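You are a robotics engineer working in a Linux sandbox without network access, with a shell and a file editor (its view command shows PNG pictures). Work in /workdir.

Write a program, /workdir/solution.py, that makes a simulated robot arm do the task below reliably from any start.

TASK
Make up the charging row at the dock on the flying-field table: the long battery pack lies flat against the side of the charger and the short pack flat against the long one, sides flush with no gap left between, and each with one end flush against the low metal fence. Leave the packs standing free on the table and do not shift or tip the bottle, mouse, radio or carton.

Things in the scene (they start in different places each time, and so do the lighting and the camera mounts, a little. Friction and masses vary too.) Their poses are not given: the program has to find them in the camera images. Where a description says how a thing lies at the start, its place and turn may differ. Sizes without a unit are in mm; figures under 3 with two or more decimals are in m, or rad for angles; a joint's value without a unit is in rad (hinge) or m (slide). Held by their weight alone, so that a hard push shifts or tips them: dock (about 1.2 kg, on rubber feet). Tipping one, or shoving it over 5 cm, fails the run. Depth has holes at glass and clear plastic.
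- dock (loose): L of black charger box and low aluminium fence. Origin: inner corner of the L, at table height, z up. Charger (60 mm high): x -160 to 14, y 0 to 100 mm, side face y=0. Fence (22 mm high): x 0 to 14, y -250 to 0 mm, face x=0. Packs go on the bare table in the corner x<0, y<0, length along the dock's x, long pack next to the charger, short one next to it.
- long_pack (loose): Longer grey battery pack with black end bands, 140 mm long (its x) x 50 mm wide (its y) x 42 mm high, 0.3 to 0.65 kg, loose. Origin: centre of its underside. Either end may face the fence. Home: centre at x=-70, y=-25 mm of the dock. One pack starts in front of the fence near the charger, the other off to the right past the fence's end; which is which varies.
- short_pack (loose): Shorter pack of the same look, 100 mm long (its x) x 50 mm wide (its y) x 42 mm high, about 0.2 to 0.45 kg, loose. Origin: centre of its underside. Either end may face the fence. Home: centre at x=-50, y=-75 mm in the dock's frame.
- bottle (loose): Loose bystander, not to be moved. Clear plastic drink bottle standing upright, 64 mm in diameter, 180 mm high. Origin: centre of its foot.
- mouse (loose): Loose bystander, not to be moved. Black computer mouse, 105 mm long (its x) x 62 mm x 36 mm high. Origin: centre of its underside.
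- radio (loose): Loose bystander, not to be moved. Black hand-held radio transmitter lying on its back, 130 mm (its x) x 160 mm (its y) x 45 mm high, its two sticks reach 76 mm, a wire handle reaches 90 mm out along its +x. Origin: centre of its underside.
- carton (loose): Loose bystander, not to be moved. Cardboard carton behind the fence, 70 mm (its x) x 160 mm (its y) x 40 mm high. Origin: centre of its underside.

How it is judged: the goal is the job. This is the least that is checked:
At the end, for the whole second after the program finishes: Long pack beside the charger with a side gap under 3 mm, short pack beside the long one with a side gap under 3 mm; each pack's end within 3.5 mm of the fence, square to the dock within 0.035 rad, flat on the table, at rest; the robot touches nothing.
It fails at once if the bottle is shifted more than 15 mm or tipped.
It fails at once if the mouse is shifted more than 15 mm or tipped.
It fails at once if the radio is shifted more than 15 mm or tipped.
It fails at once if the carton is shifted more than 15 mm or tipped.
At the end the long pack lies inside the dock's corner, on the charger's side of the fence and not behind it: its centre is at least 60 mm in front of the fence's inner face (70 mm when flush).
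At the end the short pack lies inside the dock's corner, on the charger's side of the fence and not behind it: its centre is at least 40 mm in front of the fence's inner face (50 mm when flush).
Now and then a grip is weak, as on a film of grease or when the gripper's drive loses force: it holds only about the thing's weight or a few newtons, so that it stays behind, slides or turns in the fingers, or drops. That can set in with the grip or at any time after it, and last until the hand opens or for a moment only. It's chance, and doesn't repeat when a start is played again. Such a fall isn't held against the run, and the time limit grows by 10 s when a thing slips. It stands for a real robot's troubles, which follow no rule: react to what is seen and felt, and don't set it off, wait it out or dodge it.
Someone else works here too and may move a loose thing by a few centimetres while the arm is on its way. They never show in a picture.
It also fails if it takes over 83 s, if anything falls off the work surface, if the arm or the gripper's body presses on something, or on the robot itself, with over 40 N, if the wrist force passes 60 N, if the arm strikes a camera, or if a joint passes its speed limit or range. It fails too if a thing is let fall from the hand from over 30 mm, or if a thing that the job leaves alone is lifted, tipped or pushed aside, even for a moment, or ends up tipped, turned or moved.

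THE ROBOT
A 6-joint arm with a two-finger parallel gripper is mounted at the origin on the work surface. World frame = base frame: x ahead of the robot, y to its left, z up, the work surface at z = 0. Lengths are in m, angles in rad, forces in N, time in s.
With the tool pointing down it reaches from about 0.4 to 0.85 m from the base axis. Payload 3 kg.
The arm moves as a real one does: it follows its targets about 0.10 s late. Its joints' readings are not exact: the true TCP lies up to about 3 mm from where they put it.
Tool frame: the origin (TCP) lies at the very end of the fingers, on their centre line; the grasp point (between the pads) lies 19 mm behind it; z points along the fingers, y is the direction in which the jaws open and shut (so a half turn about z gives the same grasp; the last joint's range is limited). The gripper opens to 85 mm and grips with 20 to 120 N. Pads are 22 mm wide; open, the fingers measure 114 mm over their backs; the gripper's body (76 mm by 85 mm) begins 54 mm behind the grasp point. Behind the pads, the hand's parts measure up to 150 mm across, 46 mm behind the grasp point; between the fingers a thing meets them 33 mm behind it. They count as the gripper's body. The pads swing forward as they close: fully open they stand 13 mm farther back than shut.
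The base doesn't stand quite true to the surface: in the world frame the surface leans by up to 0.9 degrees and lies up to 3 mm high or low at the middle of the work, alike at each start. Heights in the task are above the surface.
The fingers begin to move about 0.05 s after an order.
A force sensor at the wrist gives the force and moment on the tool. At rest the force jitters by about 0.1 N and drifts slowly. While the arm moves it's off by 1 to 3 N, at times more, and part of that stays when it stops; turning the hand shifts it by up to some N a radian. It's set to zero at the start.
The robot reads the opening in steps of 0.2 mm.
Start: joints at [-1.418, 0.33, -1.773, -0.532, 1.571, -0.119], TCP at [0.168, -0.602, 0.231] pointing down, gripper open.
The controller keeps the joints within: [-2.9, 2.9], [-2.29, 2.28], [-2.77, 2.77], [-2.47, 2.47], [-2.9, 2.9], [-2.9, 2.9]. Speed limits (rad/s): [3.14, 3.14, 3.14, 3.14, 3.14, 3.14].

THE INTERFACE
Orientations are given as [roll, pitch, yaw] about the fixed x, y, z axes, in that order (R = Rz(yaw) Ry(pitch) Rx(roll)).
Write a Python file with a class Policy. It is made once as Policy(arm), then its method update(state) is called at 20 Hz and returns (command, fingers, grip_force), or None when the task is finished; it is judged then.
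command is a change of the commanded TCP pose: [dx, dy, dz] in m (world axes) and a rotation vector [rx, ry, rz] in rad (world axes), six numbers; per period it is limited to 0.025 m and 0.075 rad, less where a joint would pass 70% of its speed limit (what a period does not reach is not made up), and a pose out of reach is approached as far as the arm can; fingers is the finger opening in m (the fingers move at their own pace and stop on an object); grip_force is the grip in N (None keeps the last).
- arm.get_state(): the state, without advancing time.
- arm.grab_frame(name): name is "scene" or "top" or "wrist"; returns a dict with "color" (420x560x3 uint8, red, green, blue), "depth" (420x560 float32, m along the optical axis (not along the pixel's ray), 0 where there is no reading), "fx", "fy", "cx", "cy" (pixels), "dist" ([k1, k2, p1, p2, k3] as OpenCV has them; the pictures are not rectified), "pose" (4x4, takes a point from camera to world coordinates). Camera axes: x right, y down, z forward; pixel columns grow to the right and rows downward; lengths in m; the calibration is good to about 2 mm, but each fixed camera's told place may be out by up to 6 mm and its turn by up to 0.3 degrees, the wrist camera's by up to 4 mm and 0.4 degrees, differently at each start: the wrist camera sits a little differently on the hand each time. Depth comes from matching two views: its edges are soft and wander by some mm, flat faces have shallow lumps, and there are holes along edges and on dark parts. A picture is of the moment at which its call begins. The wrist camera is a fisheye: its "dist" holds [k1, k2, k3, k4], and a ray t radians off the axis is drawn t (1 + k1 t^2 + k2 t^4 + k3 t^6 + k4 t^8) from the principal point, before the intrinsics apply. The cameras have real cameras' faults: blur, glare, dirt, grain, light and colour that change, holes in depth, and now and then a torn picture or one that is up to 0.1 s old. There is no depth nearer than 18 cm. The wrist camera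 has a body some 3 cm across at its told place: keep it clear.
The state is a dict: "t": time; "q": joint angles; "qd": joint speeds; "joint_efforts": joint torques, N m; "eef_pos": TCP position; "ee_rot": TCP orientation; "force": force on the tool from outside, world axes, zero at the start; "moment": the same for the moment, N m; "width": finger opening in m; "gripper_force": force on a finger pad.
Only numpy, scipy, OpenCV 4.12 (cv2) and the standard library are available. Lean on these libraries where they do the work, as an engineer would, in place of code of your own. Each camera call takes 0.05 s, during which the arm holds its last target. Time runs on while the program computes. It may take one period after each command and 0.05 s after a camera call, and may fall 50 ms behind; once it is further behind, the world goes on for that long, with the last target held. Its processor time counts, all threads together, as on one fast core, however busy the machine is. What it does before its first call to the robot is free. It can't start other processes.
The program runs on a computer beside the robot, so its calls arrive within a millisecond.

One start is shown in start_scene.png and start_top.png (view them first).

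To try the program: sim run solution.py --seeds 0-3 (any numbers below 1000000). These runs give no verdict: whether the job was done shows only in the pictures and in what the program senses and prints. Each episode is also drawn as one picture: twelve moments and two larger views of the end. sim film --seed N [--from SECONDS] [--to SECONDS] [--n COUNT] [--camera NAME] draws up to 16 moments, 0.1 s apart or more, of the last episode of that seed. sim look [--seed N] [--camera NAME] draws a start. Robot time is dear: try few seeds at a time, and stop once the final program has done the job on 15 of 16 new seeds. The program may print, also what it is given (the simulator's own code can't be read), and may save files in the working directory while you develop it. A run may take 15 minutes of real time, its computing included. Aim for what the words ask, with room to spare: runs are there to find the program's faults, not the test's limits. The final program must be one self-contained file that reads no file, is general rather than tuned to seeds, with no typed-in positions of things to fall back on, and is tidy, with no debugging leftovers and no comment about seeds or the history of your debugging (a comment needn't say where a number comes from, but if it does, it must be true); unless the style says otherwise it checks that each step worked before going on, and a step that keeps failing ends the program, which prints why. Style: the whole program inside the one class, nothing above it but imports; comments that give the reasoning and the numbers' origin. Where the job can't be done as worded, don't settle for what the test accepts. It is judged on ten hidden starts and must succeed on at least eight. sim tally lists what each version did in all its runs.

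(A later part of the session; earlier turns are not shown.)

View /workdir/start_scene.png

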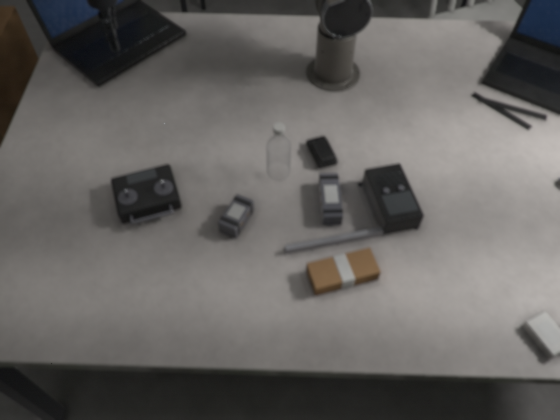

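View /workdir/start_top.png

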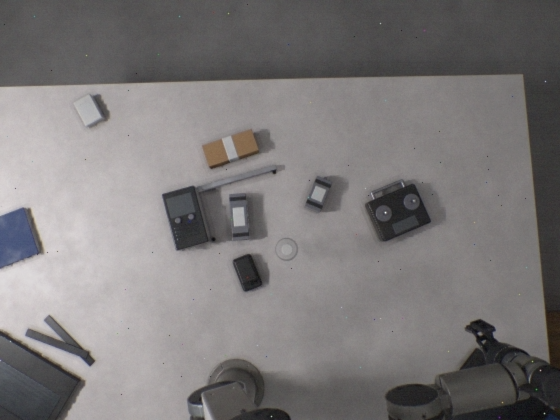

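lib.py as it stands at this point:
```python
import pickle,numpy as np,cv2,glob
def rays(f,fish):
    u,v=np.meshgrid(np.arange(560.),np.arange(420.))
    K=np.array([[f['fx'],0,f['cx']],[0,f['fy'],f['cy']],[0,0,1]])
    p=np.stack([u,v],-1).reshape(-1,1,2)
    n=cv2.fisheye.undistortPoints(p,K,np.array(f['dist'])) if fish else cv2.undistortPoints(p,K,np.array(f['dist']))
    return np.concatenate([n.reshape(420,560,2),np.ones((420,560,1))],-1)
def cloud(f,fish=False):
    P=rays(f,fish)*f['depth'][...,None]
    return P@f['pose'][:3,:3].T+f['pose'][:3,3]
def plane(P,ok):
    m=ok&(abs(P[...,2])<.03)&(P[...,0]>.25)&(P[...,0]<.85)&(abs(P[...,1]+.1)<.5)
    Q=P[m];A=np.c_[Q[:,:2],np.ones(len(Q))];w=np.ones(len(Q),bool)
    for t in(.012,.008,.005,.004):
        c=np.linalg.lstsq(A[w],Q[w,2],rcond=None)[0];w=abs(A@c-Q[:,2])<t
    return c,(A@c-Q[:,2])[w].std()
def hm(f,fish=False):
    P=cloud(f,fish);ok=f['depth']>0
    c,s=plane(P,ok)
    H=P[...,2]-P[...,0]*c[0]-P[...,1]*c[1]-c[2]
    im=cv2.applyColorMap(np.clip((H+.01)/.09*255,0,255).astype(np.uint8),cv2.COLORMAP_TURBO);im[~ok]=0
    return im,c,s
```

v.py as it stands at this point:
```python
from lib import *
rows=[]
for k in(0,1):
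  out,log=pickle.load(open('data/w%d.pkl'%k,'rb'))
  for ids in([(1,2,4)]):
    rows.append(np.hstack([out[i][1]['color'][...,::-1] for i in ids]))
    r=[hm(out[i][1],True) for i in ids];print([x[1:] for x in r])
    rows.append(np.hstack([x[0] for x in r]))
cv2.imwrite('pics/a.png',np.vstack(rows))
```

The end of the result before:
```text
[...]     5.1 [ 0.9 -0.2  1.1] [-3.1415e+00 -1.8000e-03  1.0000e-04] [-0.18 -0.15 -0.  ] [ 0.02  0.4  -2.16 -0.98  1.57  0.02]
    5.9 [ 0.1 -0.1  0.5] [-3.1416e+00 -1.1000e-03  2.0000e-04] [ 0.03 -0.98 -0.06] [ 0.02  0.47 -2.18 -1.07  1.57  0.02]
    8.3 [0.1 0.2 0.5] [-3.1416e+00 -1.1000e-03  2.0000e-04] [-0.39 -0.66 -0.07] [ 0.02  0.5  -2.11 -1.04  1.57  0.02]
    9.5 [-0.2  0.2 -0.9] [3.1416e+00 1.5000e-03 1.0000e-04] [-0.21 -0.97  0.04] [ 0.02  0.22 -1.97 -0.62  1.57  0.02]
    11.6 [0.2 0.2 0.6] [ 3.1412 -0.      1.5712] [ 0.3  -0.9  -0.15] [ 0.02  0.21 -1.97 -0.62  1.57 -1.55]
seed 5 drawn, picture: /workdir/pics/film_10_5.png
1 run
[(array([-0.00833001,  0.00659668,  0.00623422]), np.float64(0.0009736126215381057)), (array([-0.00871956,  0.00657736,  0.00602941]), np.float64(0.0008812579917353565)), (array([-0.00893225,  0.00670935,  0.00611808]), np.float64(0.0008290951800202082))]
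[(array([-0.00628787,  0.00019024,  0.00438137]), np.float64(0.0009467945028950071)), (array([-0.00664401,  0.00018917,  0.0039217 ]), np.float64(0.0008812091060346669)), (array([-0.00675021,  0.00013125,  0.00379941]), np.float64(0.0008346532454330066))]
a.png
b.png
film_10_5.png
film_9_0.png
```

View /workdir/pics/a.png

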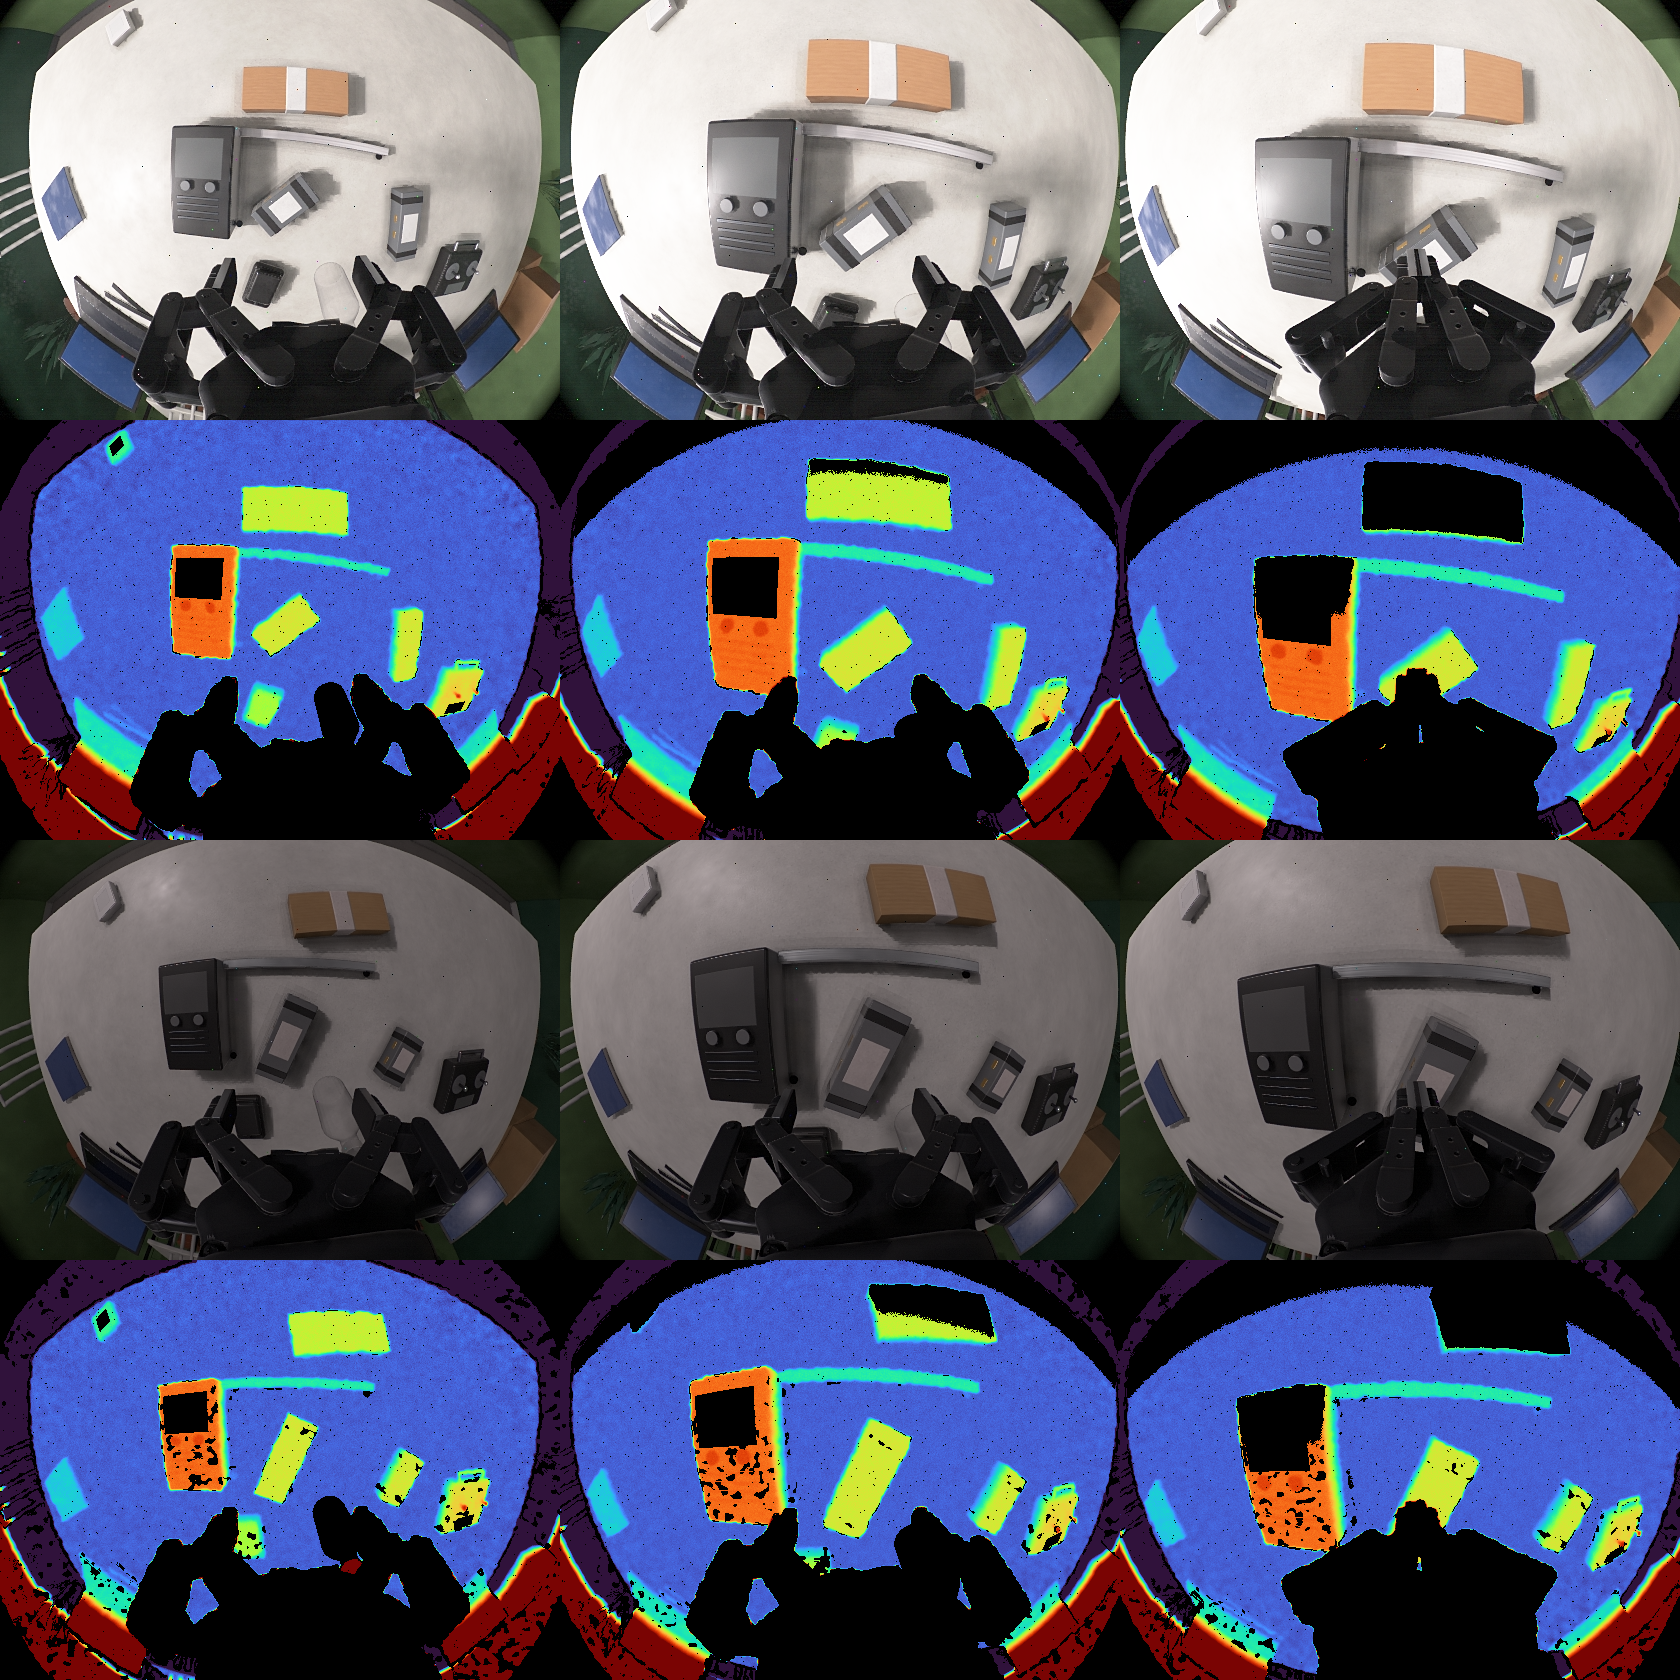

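```bash
cd /workdir; cat > v.py <<'E'
from lib import *
def ortho(f,z,c,x0,y0,sz=.34,res=.0004):
    n=int(sz/res);X,Y=np.meshgrid(x0+sz/2-np.arange(n)*res,y0+sz/2-np.arange(n)*res,indexing='ij')
    P=np.stack([X,Y,z+X*c[0]+Y*c[1]+c[2]],-1).reshape(-1,3);Q=(P-f['pose'][:3,3])@f['pose'][:3,:3]
    K=np.array([[f['fx'],0,f['cx']],[0,f['fy'],f['cy']],[0,0,1]])
    uv=cv2.fisheye.distortPoints((Q[:,:2]/Q[:,2:]).reshape(-1,1,2),K,np.array(f['dist'])).reshape(n,n,2).astype(np.float32)
    im=cv2.remap(f['color'][...,::-1],uv,None,cv2.INTER_CUBIC).astype(float)
    return (im/np.percentile(im,98)*255).clip(0,255).astype(np.uint8)
r=[]
for k,(x,y) in enumerate([(.49,.09),(.58,.07)]):
  out,log=pickle.load(open('data/w%d.pkl'%k,'rb'));f=out[2][1];_,c,_=hm(f,True)
  r.append(ortho(f,.042,c,x,y))
cv2.imwrite('pics/a.png',np.hstack(r))
E
python3 v.py
```

View /workdir/pics/a.png

View /workdir/pics/film_10_5.png

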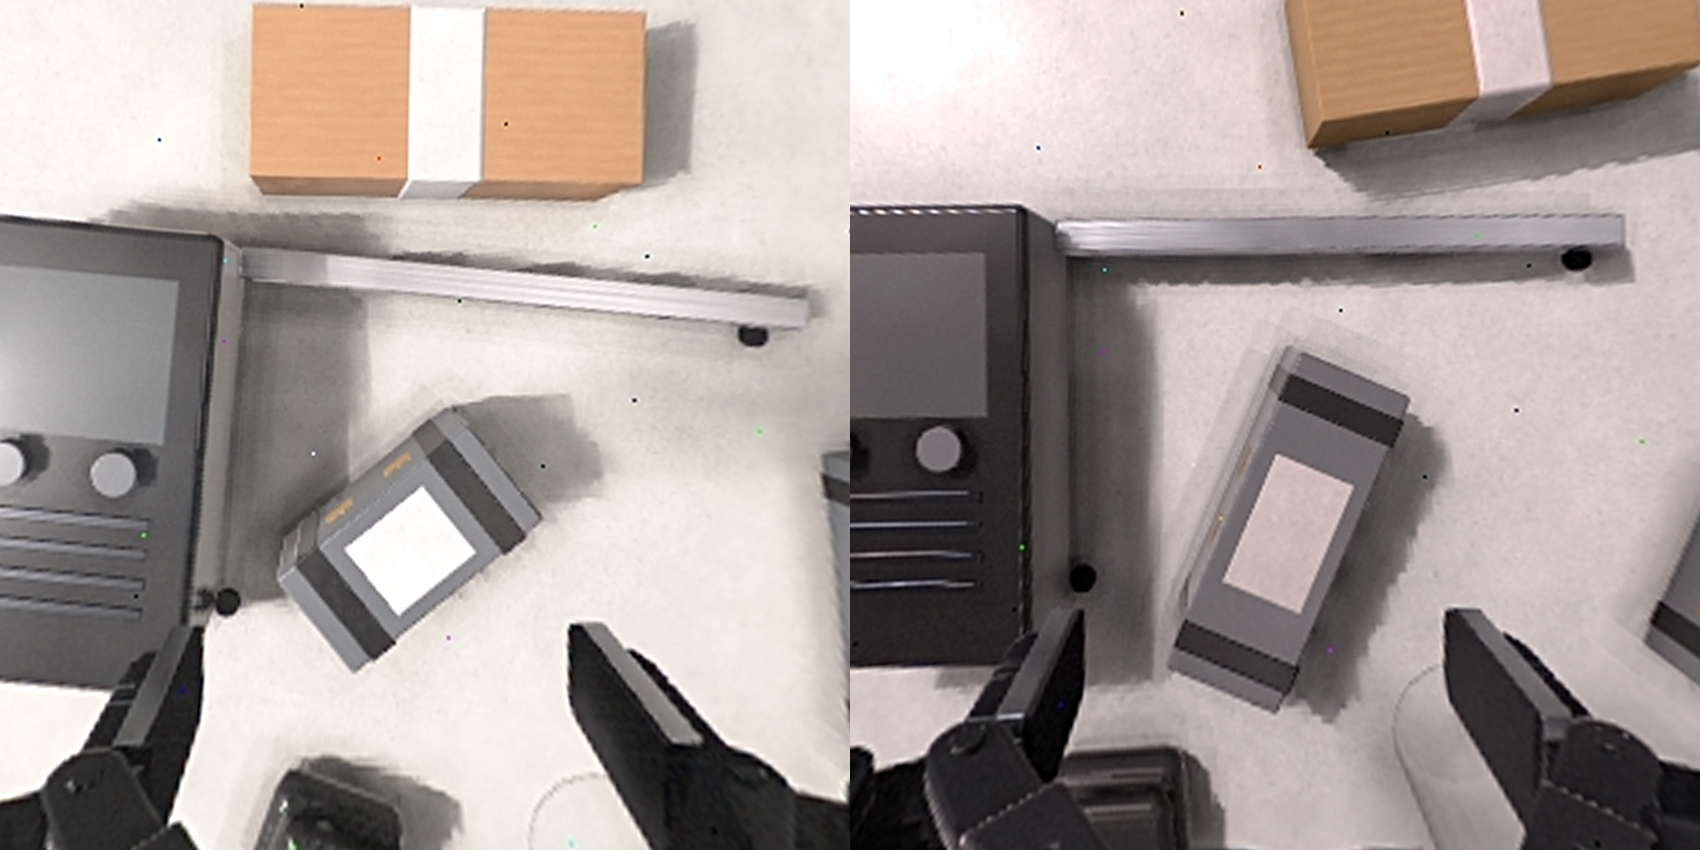

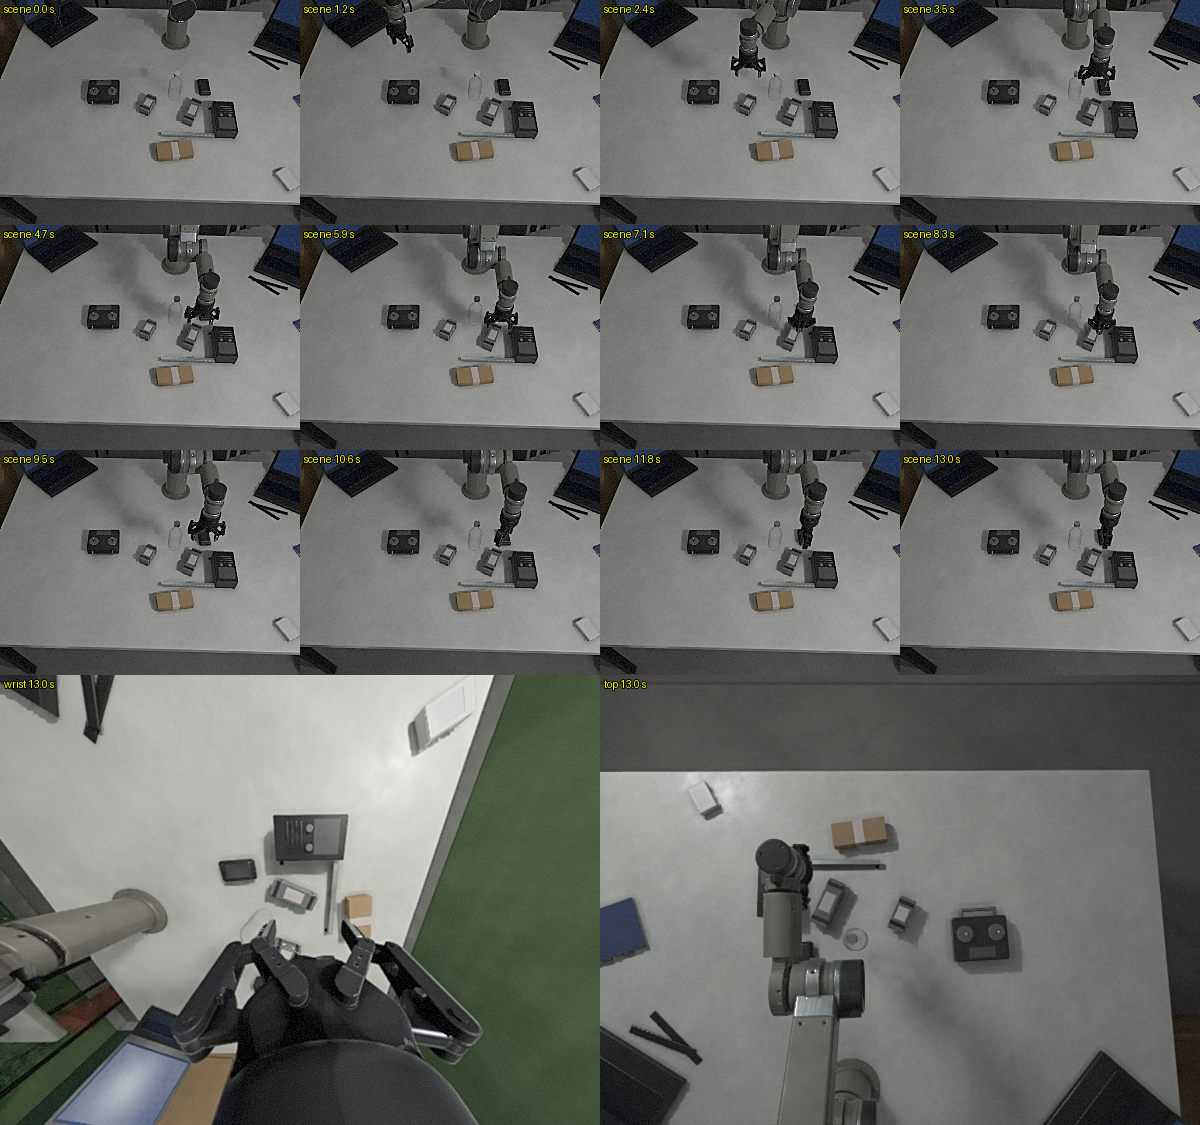

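```bash
cd /workdir; cat > v.py <<'E'
from lib import *
for k in(0,1):
  out,log=pickle.load(open('data/w%d.pkl'%k,'rb'))
  print()
  for s in log[90:165:2]: print(round(s['t'],2),(s['eef_pos']*1000).round(1),s['force'].round(2),s['moment'].round(3),round(s['width'],4),round(s['gripper_force'],1))
  from scipy.spatial.transform import Rotation as R
  st,f,_=out[1];Rt=R.from_euler('xyz',st['ee_rot']).as_matrix();print(Rt.T@(f['pose'][:3,3]-st['eef_pos']))
  a,b=out[2][1]['depth'],out[2][2]['depth'];m=(a>0)&(b>0)&(a<.3);print(np.std((a-b)[m]))
E
python3 v.py
```

```text

4.7 [461.3 114.2 137.8] [-1.65 -0.96 -0.36] [0.004 0.058 0.013] 0.0851 0.0
4.8 [461.3 116.2 127.6] [-1.73 -0.55 -1.23] [-0.004  0.057  0.02 ] 0.0851 0.0
4.9 [460.3 116.9 123.3] [-1.35 -0.6  -0.4 ] [0.008 0.064 0.014] 0.0851 0.0
5.0 [459.2 117.  122.1] [-1.53 -0.61 -0.22] [-0.017  0.064  0.015] 0.0851 0.0
5.1 [458.4 116.9 121.6] [-1.71 -0.58 -0.32] [-0.007  0.054  0.017] 0.0851 0.0
5.3 [457.7 116.9 120.5] [-1.33 -0.67  0.29] [-0.007  0.051  0.022] 0.0851 0.0
5.4 [457.6 116.9 116. ] [-1.78 -0.2  -0.11] [-0.001  0.059  0.008] 0.0851 0.0
5.5 [457.5 116.9 107.3] [-1.86 -0.94 -0.19] [-0.001  0.047  0.001] 0.0851 0.0
5.6 [457.3 116.9  99.2] [-1.69 -0.49 -0.46] [-0.008  0.049  0.007] 0.0851 0.0
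5.7 [457.2 116.9  95.9] [-1.57 -0.7  -0.34] [-0.018  0.06   0.006] 0.0851 0.0
5.8 [457.2 116.9  95.6] [-1.34 -0.62 -0.14] [-0.011  0.056  0.018] 0.0851 0.0
5.9 [457.2 116.9  95.6] [-1.38 -0.66 -0.02] [-0.029  0.054  0.02 ] 0.0851 0.0
6.1 [457.2 116.9  95.6] [-1.34 -0.48  0.02] [-0.022  0.05   0.007] 0.0794 0.0
6.2 [457.2 116.9  95.6] [-1.35 -0.57 -0.07] [-0.014  0.059  0.001] 0.0659 0.0
6.3 [457.2 116.9  95.5] [-1.18 -0.56  0.59] [0.006 0.021 0.011] 0.0512 0.0
6.4 [456.9 116.9  94.8] [-1.38 -0.64 -0.14] [-0.008  0.05   0.017] 0.0357 0.0
6.5 [456.7 116.8  94.1] [-2.58 -0.7  -0.72] [-0.029  0.133  0.013] 0.0198 0.0
6.6 [458.9 117.   95.1] [-1.6  -0.74 -0.07] [-0.011  0.059  0.017] 0.0043 0.0
6.7 [461.  117.2  95.7] [-1.18 -0.32  0.02] [-0.01   0.057  0.023] 0.0 0.0
6.8 [462.4 117.4  95.6] [-1.8  -0.42 -0.13] [-0.016  0.068  0.027] 0.0 0.0
6.9 [464.  117.5  95.6] [-1.83 -0.42  0.38] [-0.013  0.064  0.005] 0.0 0.0
7.0 [465.5 117.6  95.6] [-1.75 -0.27 -0.07] [-0.007  0.06   0.025] 0.0 0.0
7.1 [467.1 117.8  95.6] [-1.68 -0.25  0.06] [-0.003  0.068  0.011] 0.0 0.0
7.2 [468.6 118.   95.6] [-1.63 -0.23 -0.08] [-0.005  0.057  0.016] 0.0 0.0
7.3 [470.1 118.1  95.6] [-1.44 -0.55 -0.26] [-0.021  0.06   0.011] 0.0 0.0
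7.4 [471.5 118.2  95.6] [-1.48 -0.6   0.09] [-0.024  0.051  0.011] 0.0 0.0
7.5 [472.8 118.3  95.5] [-1.35 -0.44 -0.08] [0.006 0.061 0.009] 0.0 0.0
7.6 [474.1 117.7  95.5] [-1.24 -0.45 -0.26] [-0.017  0.051  0.012] 0.0 0.0
7.7 [475.2 117.3  95.5] [-1.29 -0.34 -0.27] [-0.01   0.044  0.003] 0.0 0.0
7.8 [476.1 117.1  95.6] [-1.11 -0.15 -0.21] [-0.017  0.054  0.005] 0.0 0.0
7.9 [476.7 116.9  95.6] [-1.23 -0.2  -0.1 ] [-0.014  0.039  0.013] 0.0 0.0
8.0 [477.  116.9  95.5] [-1.28 -0.37 -0.11] [-0.016  0.044  0.007] 0.0 0.0
8.1 [477.1 116.9  95.5] [-1.06 -0.21 -0.03] [-0.014  0.044  0.005] 0.0 0.0
8.2 [477.1 116.9  95.5] [-1.14 -0.41 -0.15] [-0.017  0.046  0.019] 0.0 0.0
8.3 [477.1 116.9  95.5] [-1.09 -0.35 -0.22] [-0.014  0.04   0.014] 0.0 0.0
8.5 [476.7 116.8  95. ] [-1.12 -0.27  0.54] [-0.001  0.047  0.011] 0.0059 0.0
8.6 [475.5 116.7  98.3] [-1.26 -1.03 -1.57] [-0.027  0.042  0.012] 0.0208 0.0
8.7 [475.8 116.7 112.1] [-1.6  -1.14 -0.47] [-0.001  0.062  0.013] 0.0357 0.0
[ 0.0819874  -0.00931215 -0.14315559]
0.0019886997

4.7 [546.5  81.8 136.2] [-0.1  -0.52 -0.59] [-0.036  0.023  0.02 ] 0.0851 0.0
4.8 [546.3  83.8 125.9] [-0.32 -0.48 -1.4 ] [-0.032  0.001  0.03 ] 0.0851 0.0
4.9 [545.8  84.6 122. ] [-0.37 -0.31 -0.51] [-0.037  0.031  0.025] 0.0851 0.0
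5.0 [545.3  84.7 121.4] [-0.47 -0.51  0.02] [-0.024  0.028  0.029] 0.0851 0.0
5.1 [544.9  84.8 121.1] [-0.18 -0.15 -0.  ] [-0.026  0.021  0.026] 0.0851 0.0
5.3 [544.5  84.8 120.5] [ 0.05 -0.66  0.37] [-0.026  0.019  0.021] 0.0851 0.0
5.4 [544.5  84.9 115.9] [ 0.09 -0.41  0.08] [-0.031  0.001  0.015] 0.0851 0.0
5.5 [544.3  84.9 107.1] [-0.15 -0.66 -0.14] [-0.051 -0.001  0.017] 0.0851 0.0
5.6 [544.   84.8  98.9] [ 0.51 -0.82 -1.02] [-0.053  0.004  0.014] 0.0851 0.0
5.7 [544.   84.8  95.6] [ 0.1  -0.94 -0.49] [-0.038 -0.005  0.022] 0.0851 0.0
5.8 [544.1  84.9  95.4] [ 0.07 -0.93  0.14] [-0.05   0.005  0.023] 0.0851 0.0
5.9 [544.1  84.9  95.5] [ 0.03 -0.98 -0.06] [-0.038  0.01   0.031] 0.0851 0.0
6.1 [544.2  84.9  95.5] [-0.11 -0.83  0.13] [-0.042 -0.005  0.025] 0.0794 0.0
6.2 [544.1  84.9  95.5] [-0.15 -0.97 -0.04] [-0.039  0.013  0.014] 0.0659 0.0
6.3 [544.2  84.9  95.5] [-0.06 -0.99  0.1 ] [-0.045  0.     0.027] 0.0512 0.0
6.4 [543.9  84.8  94.7] [-0.08 -0.71 -0.13] [-0.042  0.012  0.025] 0.0357 0.0
6.5 [543.8  84.8  93.9] [ 0.04 -0.55 -0.52] [-0.004  0.019  0.026] 0.0198 0.0
6.6 [546.2  84.9  95.1] [-0.08 -0.55 -0.28] [-0.049 -0.002  0.024] 0.0043 0.0
6.7 [548.   84.9  95.5] [-0.05 -0.71  0.2 ] [-0.055  0.02   0.024] 0.0 0.0
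6.8 [549.5  85.   95.5] [-0.2  -1.   -0.06] [-0.049  0.002  0.021] 0.0 0.0
6.9 [551.1  85.   95.5] [-0.25 -0.69 -0.36] [-0.055  0.026  0.029] 0.0 0.0
7.0 [552.7  85.   95.6] [-0.09 -0.5  -0.25] [-0.04   0.012  0.013] 0.0 0.0
7.1 [554.3  85.1  95.6] [-0.34 -0.78 -0.16] [-0.044  0.018  0.014] 0.0 0.0
7.2 [555.8  85.1  95.5] [-0.56 -0.59  0.01] [-0.052  0.021  0.025] 0.0 0.0
7.3 [557.3  85.1  95.5] [-0.46 -0.95 -0.14] [-0.056  0.029  0.042] 0.0 0.0
7.4 [558.8  85.1  95.6] [-0.21 -1.19 -0.04] [-0.053  0.021  0.032] 0.0 0.0
7.5 [560.1  85.2  95.5] [ 0.03 -0.71 -0.07] [-0.043  0.014  0.018] 0.0 0.0
7.6 [561.3  85.2  95.6] [-0.28 -0.71 -0.36] [-0.037  0.013  0.023] 0.0 0.0
7.7 [562.3  85.2  95.5] [-0.29 -0.89 -0.23] [-0.048  0.024  0.031] 0.0 0.0
7.8 [563.1  85.2  95.6] [-0.45 -0.58  0.01] [-0.043  0.024  0.025] 0.0 0.0
7.9 [563.6  85.2  95.5] [-0.26 -0.54 -0.18] [-0.047  0.025  0.045] 0.0 0.0
8.0 [564.   85.2  95.5] [-0.3  -0.61 -0.27] [-0.044  0.022  0.039] 0.0 0.0
8.1 [564.1  85.2  95.5] [-0.31 -0.54 -0.18] [-0.048  0.035  0.033] 0.0 0.0
8.2 [564.1  85.2  95.5] [-0.5  -0.59 -0.16] [-0.034  0.027  0.027] 0.0 0.0
8.3 [564.1  85.2  95.5] [-0.39 -0.66 -0.07] [-0.026  0.017  0.019] 0.0 0.0
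8.5 [563.7  85.2  95.2] [-0.18 -0.5   0.35] [-0.044  0.008  0.034] 0.0059 0.0
8.6 [562.3  85.2  97.6] [-0.27  0.16 -0.9 ] [-0.038  0.029  0.02 ] 0.0208 0.0
8.7 [562.7  85.2 111.7] [ 0.97 -1.29 -0.92] [-0.04   0.005  0.032] 0.0357 0.0
[ 0.08198974 -0.00930582 -0.14316234]
0.0019949388
```

```bash
cd /workdir; cat > percep.py <<'E'
import cv2
import numpy as np
from scipy import ndimage
from scipy.optimize import least_squares


class Policy:
    LENGTH = {"long": 0.140, "short": 0.100}
    WIDTH, HEIGHT = 0.050, 0.042
    # Boxes in the dock's frame: x0, x1, y0, y1, height.
    CHARGER = (-0.160, 0.014, 0.0, 0.100, 0.060)
    FENCE = (0.0, 0.014, -0.250, 0.0, 0.022)

    def __init__(self, arm):
        self.arm = arm
        self.rays = {}

    # ------------------------------------------------------------------ geometry

    @staticmethod
    def turn(yaw):
        return np.array([[np.cos(yaw), -np.sin(yaw)], [np.sin(yaw), np.cos(yaw)]])

    def to_world(self, frame, local):
        """Planar pose (x, y, yaw) given in `frame`, in the world."""
        return np.r_[frame[:2] + self.turn(frame[2]) @ local[:2], frame[2] + local[2]]

    def to_local(self, frame, pose):
        """Planar world pose in `frame`; yaw within a quarter turn, as a pack's ends are alike."""
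        yaw = (pose[2] - frame[2] + np.pi / 2) % np.pi - np.pi / 2
        return np.r_[(pose[:2] - frame[:2]) @ self.turn(frame[2]), yaw]

    def box_distance(self, frame, box, xy):
        """Distance of world points from a rectangle (x0, x1, y0, y1) given in `frame`."""
        x, y = np.moveaxis((xy - frame[:2]) @ self.turn(frame[2]), -1, 0)
        return np.hypot(x - np.clip(x, box[0], box[1]), y - np.clip(y, box[2], box[3]))

    def pack_box(self, name):
        half = self.LENGTH[name] / 2
        return (-half, half, -self.WIDTH / 2, self.WIDTH / 2, self.HEIGHT)

    # -------------------------------------------------------------------- vision

    def snapshot(self, camera, count=3):
        """One view of a still scene. The median of three frames drops a torn or stale one."""
        frames = [self.arm.grab_frame(camera) for _ in range(count)]
        last = frames[-1]

        def median(images):
            a, b, c = images if count == 3 else images * 3
            return np.maximum(np.minimum(a, b), np.minimum(np.maximum(a, b), c))

        grey = median([cv2.cvtColor(f["color"], cv2.COLOR_RGB2GRAY) for f in frames])
        return {
            "camera": camera, "pose": last["pose"], "dist": np.asarray(last["dist"], float),
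            "lens": cv2.fisheye if camera == "wrist" else cv2,
            "K": np.array([[last["fx"], 0, last["cx"]], [0, last["fy"], last["cy"]], [0, 0, 1]]),
            # On a log scale a shadow only adds a constant.
            "grey": np.log(grey.astype(np.float32) + 8),
            "depth": median([f["depth"] for f in frames]),
        }

    def add_heights(self, view, centre, radius):
        """Add to a view its points, the table's plane round `centre`, and heights above it."""
        depth = view["depth"]
        if view["camera"] not in self.rays:
            pixels = np.indices(depth.shape, np.float32)[::-1].reshape(2, -1).T[:, None]
            flat = view["lens"].undistortPoints(np.ascontiguousarray(pixels), view["K"], view["dist"])
            self.rays[view["camera"]] = np.dstack([flat.reshape(*depth.shape, 2), np.ones_like(depth)])
        points = cv2.transform(self.rays[view["camera"]] * depth[..., None], view["pose"][:3])
        points[depth <= 0] = np.nan
        some = points[::4, ::4].reshape(-1, 3).astype(float)
        some = some[(np.hypot(*(some[:, :2] - centre[:2]).T) < radius) & (abs(some[:, 2]) < 0.03)]
        if len(some) < 200:
            raise RuntimeError(f"the {view['camera']} camera does not show the table")
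        design = np.c_[some[:, :2], np.ones(len(some))]
        plane = np.array([0, 0, np.median(some[:, 2])])
        for band in (0.012, 0.008, 0.005, 0.004):
            near = abs(design @ plane - some[:, 2]) < band
            plane = np.linalg.lstsq(design[near], some[near, 2], rcond=None)[0]
        height = (points[..., 2] - points[..., :2] @ plane[:2] - plane[2]).astype(np.float32)
        # Pinholes take their neighbours' mean; larger holes stay unknown (NaN).
        known = np.isfinite(height)
        share = cv2.blur(known.astype(np.float32), (3, 3))
        mean = cv2.blur(np.nan_to_num(height), (3, 3)) / np.where(share > 0.5, share, np.nan)
        view.update(points=points, plane=plane, height=np.where(known, height, mean))
        return view

    def rectify(self, view, layer, frame, level, half, step):
        """Resample an image of a view onto the plane `level` above the table.

        Columns run along the x of `frame` and rows along its y, `half` = (x, y) to each side.
        """
        cols, rows = (2 * int(round(h / step)) + 1 for h in half)
        axes = self.turn(frame[2]) * step
        grid = np.c_[axes, frame[:2] - axes @ [cols // 2, rows // 2]]
        grid = np.r_[grid, [view["plane"][:2] @ grid + [0, 0, view["plane"][2] + level]]]
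        grid[:, 2] -= view["pose"][:3, 3]
        # The plane's homography stands in for OpenCV's rectifying rotation.
        homography = np.linalg.inv(view["pose"][:3, :3].T @ grid)
        maps = view["lens"].initUndistortRectifyMap(
            view["K"], view["dist"], homography, np.eye(3), (cols, rows), cv2.CV_32FC1)
        return cv2.remap(view[layer], *maps, cv2.INTER_LINEAR,
                         borderValue=np.nan if layer == "height" else 0)

    def search(self, view, boxes, centre, reach, yaws, step, taken=None):
        """Best coarse pose, and its score up to 1, of a thing made of flat-topped boxes.

        A box's top should be seen at its height, and a ring round it at some other height.
        """
        ring = 0.010
        size = max(np.hypot(max(-b[0], b[1]), max(-b[2], b[3])) for b in boxes) + ring
        cells = int(size / step) + 1
        span = cells + int(reach / step)
        local = np.dstack(np.mgrid[-cells:cells + 1, -cells:cells + 1][::-1]) * step
        layers = []
        for box in boxes:
            height = self.rectify(view, "height", np.r_[centre[:2], 0], box[4], [span * step] * 2, step)
            top = np.nan_to_num(np.where(np.isnan(height), 0, np.where(abs(height - box[4]) < 0.009, 1, -1)))
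            if taken is not None:
                world = np.dstack(np.mgrid[-span:span + 1, -span:span + 1][::-1]) * step + centre[:2]
                top[self.box_distance(*taken, world) == 0] = -1
            gap = self.box_distance(np.zeros(3), box, local)
            inside, around = gap == 0, (gap > 0.002) & (gap <= ring)
            layers.append((top.astype(np.float32), (inside / inside.sum() - around / around.sum()).astype(np.float32)))
        best = (-np.inf, None)
        for yaw in yaws:
            spin = cv2.getRotationMatrix2D((cells, cells), -np.degrees(yaw), 1)
            score = sum(cv2.matchTemplate(top, cv2.warpAffine(shape, spin, shape.shape), cv2.TM_CCORR)
                        for top, shape in layers) / (2 * len(layers))
            _, peak, _, place = cv2.minMaxLoc(score)
            if peak > best[0]:
                best = (peak, np.r_[centre[:2] + (np.array(place) - (span - cells)) * step, yaw])
        return best

    def fit_dock(self, view, pose):
        """Refine the dock's pose on the depth steps at its outline; None if too few are seen."""
        across = np.arange(-14, 15) * 0.0005
        for _ in range(3):
            rows, offsets = [], []
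            for x0, x1, y0, y1, top in (self.CHARGER, self.FENCE):
                corners = np.array([(x0, y0), (x0, y1), (x1, y1), (x1, y0), (x0, y0)])
                for a, b in zip(corners, corners[1:]):
                    length = np.linalg.norm(b - a)
                    along = (b - a) / length
                    normal = np.array([-along[1], along[0]])
                    edge = self.to_world(pose, np.r_[(a + b) / 2, np.arctan2(along[1], along[0])])
                    # The depth passes half height halfway up a wall that faces the camera,
                    # and at the top edge of one that is hidden.
                    facing = self.to_local(edge, np.r_[view["pose"][:2, 3], 0])[1] > 0
                    strip = self.rectify(view, "height", edge, top / 2 if facing else top,
                                         (length / 2 - 0.004, across[-1]), 0.0005)[:, ::4]
                    place = np.arange(strip.shape[1]) * 0.002 + 0.004
                    good = (np.isfinite(strip).all(0) & (strip[0] > top / 2) & (strip[-1] < top / 2)
                            & (strip.max(0) < top + 0.008))
                    xy = a + np.outer(place[good], along)
                    rows.append(np.c_[np.tile(normal, (len(xy), 1)), xy @ [normal[1], -normal[0]]])
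                    offsets.append(((strip[:, good] > top / 2).sum(0) - len(across) / 2) * 0.0005)
                    if hasattr(self,'dbg') and _==2: self.dbg.append((good.sum(),round(np.median(offsets[-1])*1000,1) if good.any() else None))
            rows, offsets = np.vstack(rows), np.concatenate(offsets)
            if min(abs(rows[:, :2]).sum(0)) < 20:
                return None
            fit = least_squares(lambda d: rows @ d - offsets, np.zeros(3), jac=lambda d: rows.copy(),
                                loss="soft_l1", f_scale=0.001)
            pose = self.to_world(pose, fit.x)
        return pose
E
cat > t1.py <<'E'
from lib import *
from percep import Policy
import time
class A:
    def __init__(s,fr):s.fr=fr;s.i=0
    def grab_frame(s,n):s.i+=1;return s.fr[s.i%len(s.fr)]
tops=[]
for i,f in enumerate(sorted(glob.glob('data/p*.pkl'))):
    d=pickle.load(open(f,'rb'));p=Policy(A(d['top']));t=time.process_time()
    C=np.array([.55,0]);v=p.add_heights(p.snapshot('top'),C,.45)
    s,dk=p.search(v,[p.CHARGER,p.FENCE],C,.4,np.radians(np.arange(-60,61,4)),.005);dk2=p.fit_dock(v,dk)
    sl,l=p.search(v,[p.pack_box('long')],C,.45,np.radians(np.arange(-90,90,6)),.004)
    ss,sh=p.search(v,[p.pack_box('short')],C,.45,np.radians(np.arange(-90,90,6)),.004,(l,p.pack_box('long')))
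    b=np.median(v['points'][(abs(v['height']-.178)<.01)&(v['points'][...,0]>.25)&(abs(v['points'][...,1])<.3)],0)
    print(i,round(s,2),dk.round(3),dk2.round(3),round(sl,2),p.to_local(dk2,l).round(3),round(ss,2),p.to_local(dk2,sh).round(3),'bottle',p.to_local(dk2,b)[:2].round(3),round(time.process_time()-t,2))
    tops.append((dk2,l,sh))
ims=[]
for k,sd in((0,0),(1,5)):
  out,log=pickle.load(open('data/w%d.pkl'%k,'rb'))
  for j in (0,1,2,5):
    p=Policy(A(out[j][1:]));dk,l,sh=tops[sd];p.dbg=[];t=time.process_time()
    v=p.add_heights(p.snapshot('wrist'),out[j][0]['eef_pos'],.25)
    s,dk=p.search(v,[p.CHARGER,p.FENCE],dk,.06,dk[2]+np.radians(np.arange(-21,22,3)),.004);dk=p.fit_dock(v,dk)
    sl,l=p.search(v,[p.pack_box('long')],l,.08,np.radians(np.arange(-90,90,4)),.002)
    ss,sh=p.search(v,[p.pack_box('short')],sh,.08,np.radians(np.arange(-90,90,4)),.002)
    print(j,round(s,2),dk.round(4),round(sl,2),l.round(3),round(ss,2),sh.round(3),[(int(a),b and float(b)) for a,b in p.dbg],round(time.process_time()-t,2))
    if j==2 or j==0:
      for q in(l,sh):
        g=np.exp(p.rectify(v,'grey',q,.042,(.08,.035),.0002));ims.append((g/g.max()*255).astype(np.uint8))
cv2.imwrite('pics/a.png',np.hstack([np.vstack(ims[:4]),np.vstack(ims[4:])]))
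E
OMP_NUM_THREADS=1 python3 t1.py
```

View /workdir/pics/a.png

```text
0 0.66 [ 0.565  0.165 -0.14 ] [ 0.56   0.167 -0.115] 0.73 [-0.123 -0.315  0.115] 0.79 [-0.105 -0.084 -0.828] bottle [-0.247 -0.189] 0.17
1 0.61 [ 0.645  0.07  -0.07 ] [ 0.649  0.071 -0.093] 0.72 [-0.1   -0.337 -0.221] 0.7 [-0.11  -0.097 -0.117] bottle [-0.229 -0.177] 0.17
2 0.68 [ 0.67  0.2  -0.07] [ 0.672  0.201 -0.08 ] 0.81 [-0.136 -0.333 -0.443] 0.81 [-0.108 -0.086 -0.548] bottle [-0.234 -0.199] 0.17
3 0.69 [0.65  0.205 0.14 ] [0.653 0.205 0.115] 0.76 [-0.105 -0.359 -0.324] 0.84 [-0.119 -0.096  0.094] bottle [-0.234 -0.187] 0.17
4 0.68 [0.655 0.27  0.279] [0.659 0.267 0.265] 0.74 [-0.121 -0.364 -0.16 ] 0.78 [-0.114 -0.096  0.049] bottle [-0.232 -0.204] 0.17
5 0.68 [0.65 0.16 0.  ] [ 0.652  0.161 -0.011] 0.75 [-0.116 -0.098 -0.408] 0.82 [-0.15  -0.311 -0.408] bottle [-0.225 -0.182] 0.16
6 0.72 [0.62  0.205 0.   ] [0.616 0.213 0.035] 0.82 [-0.101 -0.093 -0.14 ] 0.73 [-0.115 -0.365  0.488] bottle [-0.226 -0.185] 0.17
7 0.67 [0.565 0.16  0.   ] [ 0.568  0.158 -0.021] 0.73 [-0.107 -0.344  0.23 ] 0.82 [-0.113 -0.088 -0.294] bottle [-0.241 -0.199] 0.16
0 0.73 [ 0.5474  0.1683 -0.0964] 0.91 [ 0.4   -0.136  0.105] 0.94 [ 0.438  0.092 -0.873] [(33, -1.2), (52, -1.5), (46, -0.8), (84, -0.8), (122, 0.2), (0, None), (122, 0.2), (4, -2.8)] 0.13
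1 0.75 [ 0.5504  0.1683 -0.0987] 0.94 [ 0.402 -0.132  0.105] 0.92 [ 0.442  0.098 -0.873] [(47, -1.2), (81, -1.2), (47, -0.2), (84, -0.8), (122, -0.2), (0, None), (122, -0.2), (4, -2.2)] 0.12
2 0.74 [ 0.5504  0.1671 -0.0972] 0.83 [ 0.404 -0.13   0.105] 0.94 [ 0.442  0.096 -0.873] [(29, -1.8), (74, -1.2), (44, -0.2), (79, -0.8), (122, 0.2), (0, None), (122, -0.2), (4, -1.5)] 0.12
5 0.78 [ 0.5548  0.1668 -0.0976] 0.41 [ 0.408 -0.13   0.105] 0.92 [ 0.446  0.096 -0.873] [(47, -0.8), (84, -0.2), (42, -1.2), (72, -0.2), (121, -0.2), (0, None), (121, -0.2), (4, -0.5)] 0.12
0 0.7 [0.6497 0.1621 0.0102] 0.92 [ 0.536  0.06  -0.384] 0.88 [ 0.504 -0.152 -0.454] [(33, -2.3), (50, -1.8), (47, -0.8), (51, -0.8), (121, -0.2), (0, None), (122, -0.2), (4, -2.3)] 0.12
1 0.7 [0.6523 0.1631 0.0056] 0.87 [ 0.536  0.066 -0.384] 0.91 [ 0.506 -0.146 -0.454] [(36, -1.8), (59, -1.8), (41, -1.2), (71, -0.8), (116, 0.2), (0, None), (122, 0.2), (4, -3.5)] 0.12
2 0.67 [0.6519 0.1627 0.0076] 0.91 [ 0.536  0.066 -0.384] 0.83 [ 0.51  -0.146 -0.384] [(20, -2.3), (66, -1.8), (45, -0.8), (74, -1.2), (118, 0.2), (0, None), (122, -0.2), (4, -2.5)] 0.12
5 0.73 [0.6518 0.1676 0.0115] 0.91 [ 0.54   0.07  -0.384] 0.35 [ 0.506 -0.138 -0.384] [(41, -2.8), (74, -0.8), (47, -1.8), (50, -1.0), (113, -0.2), (0, None), (122, -0.2), (4, -3.3)] 0.12
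```

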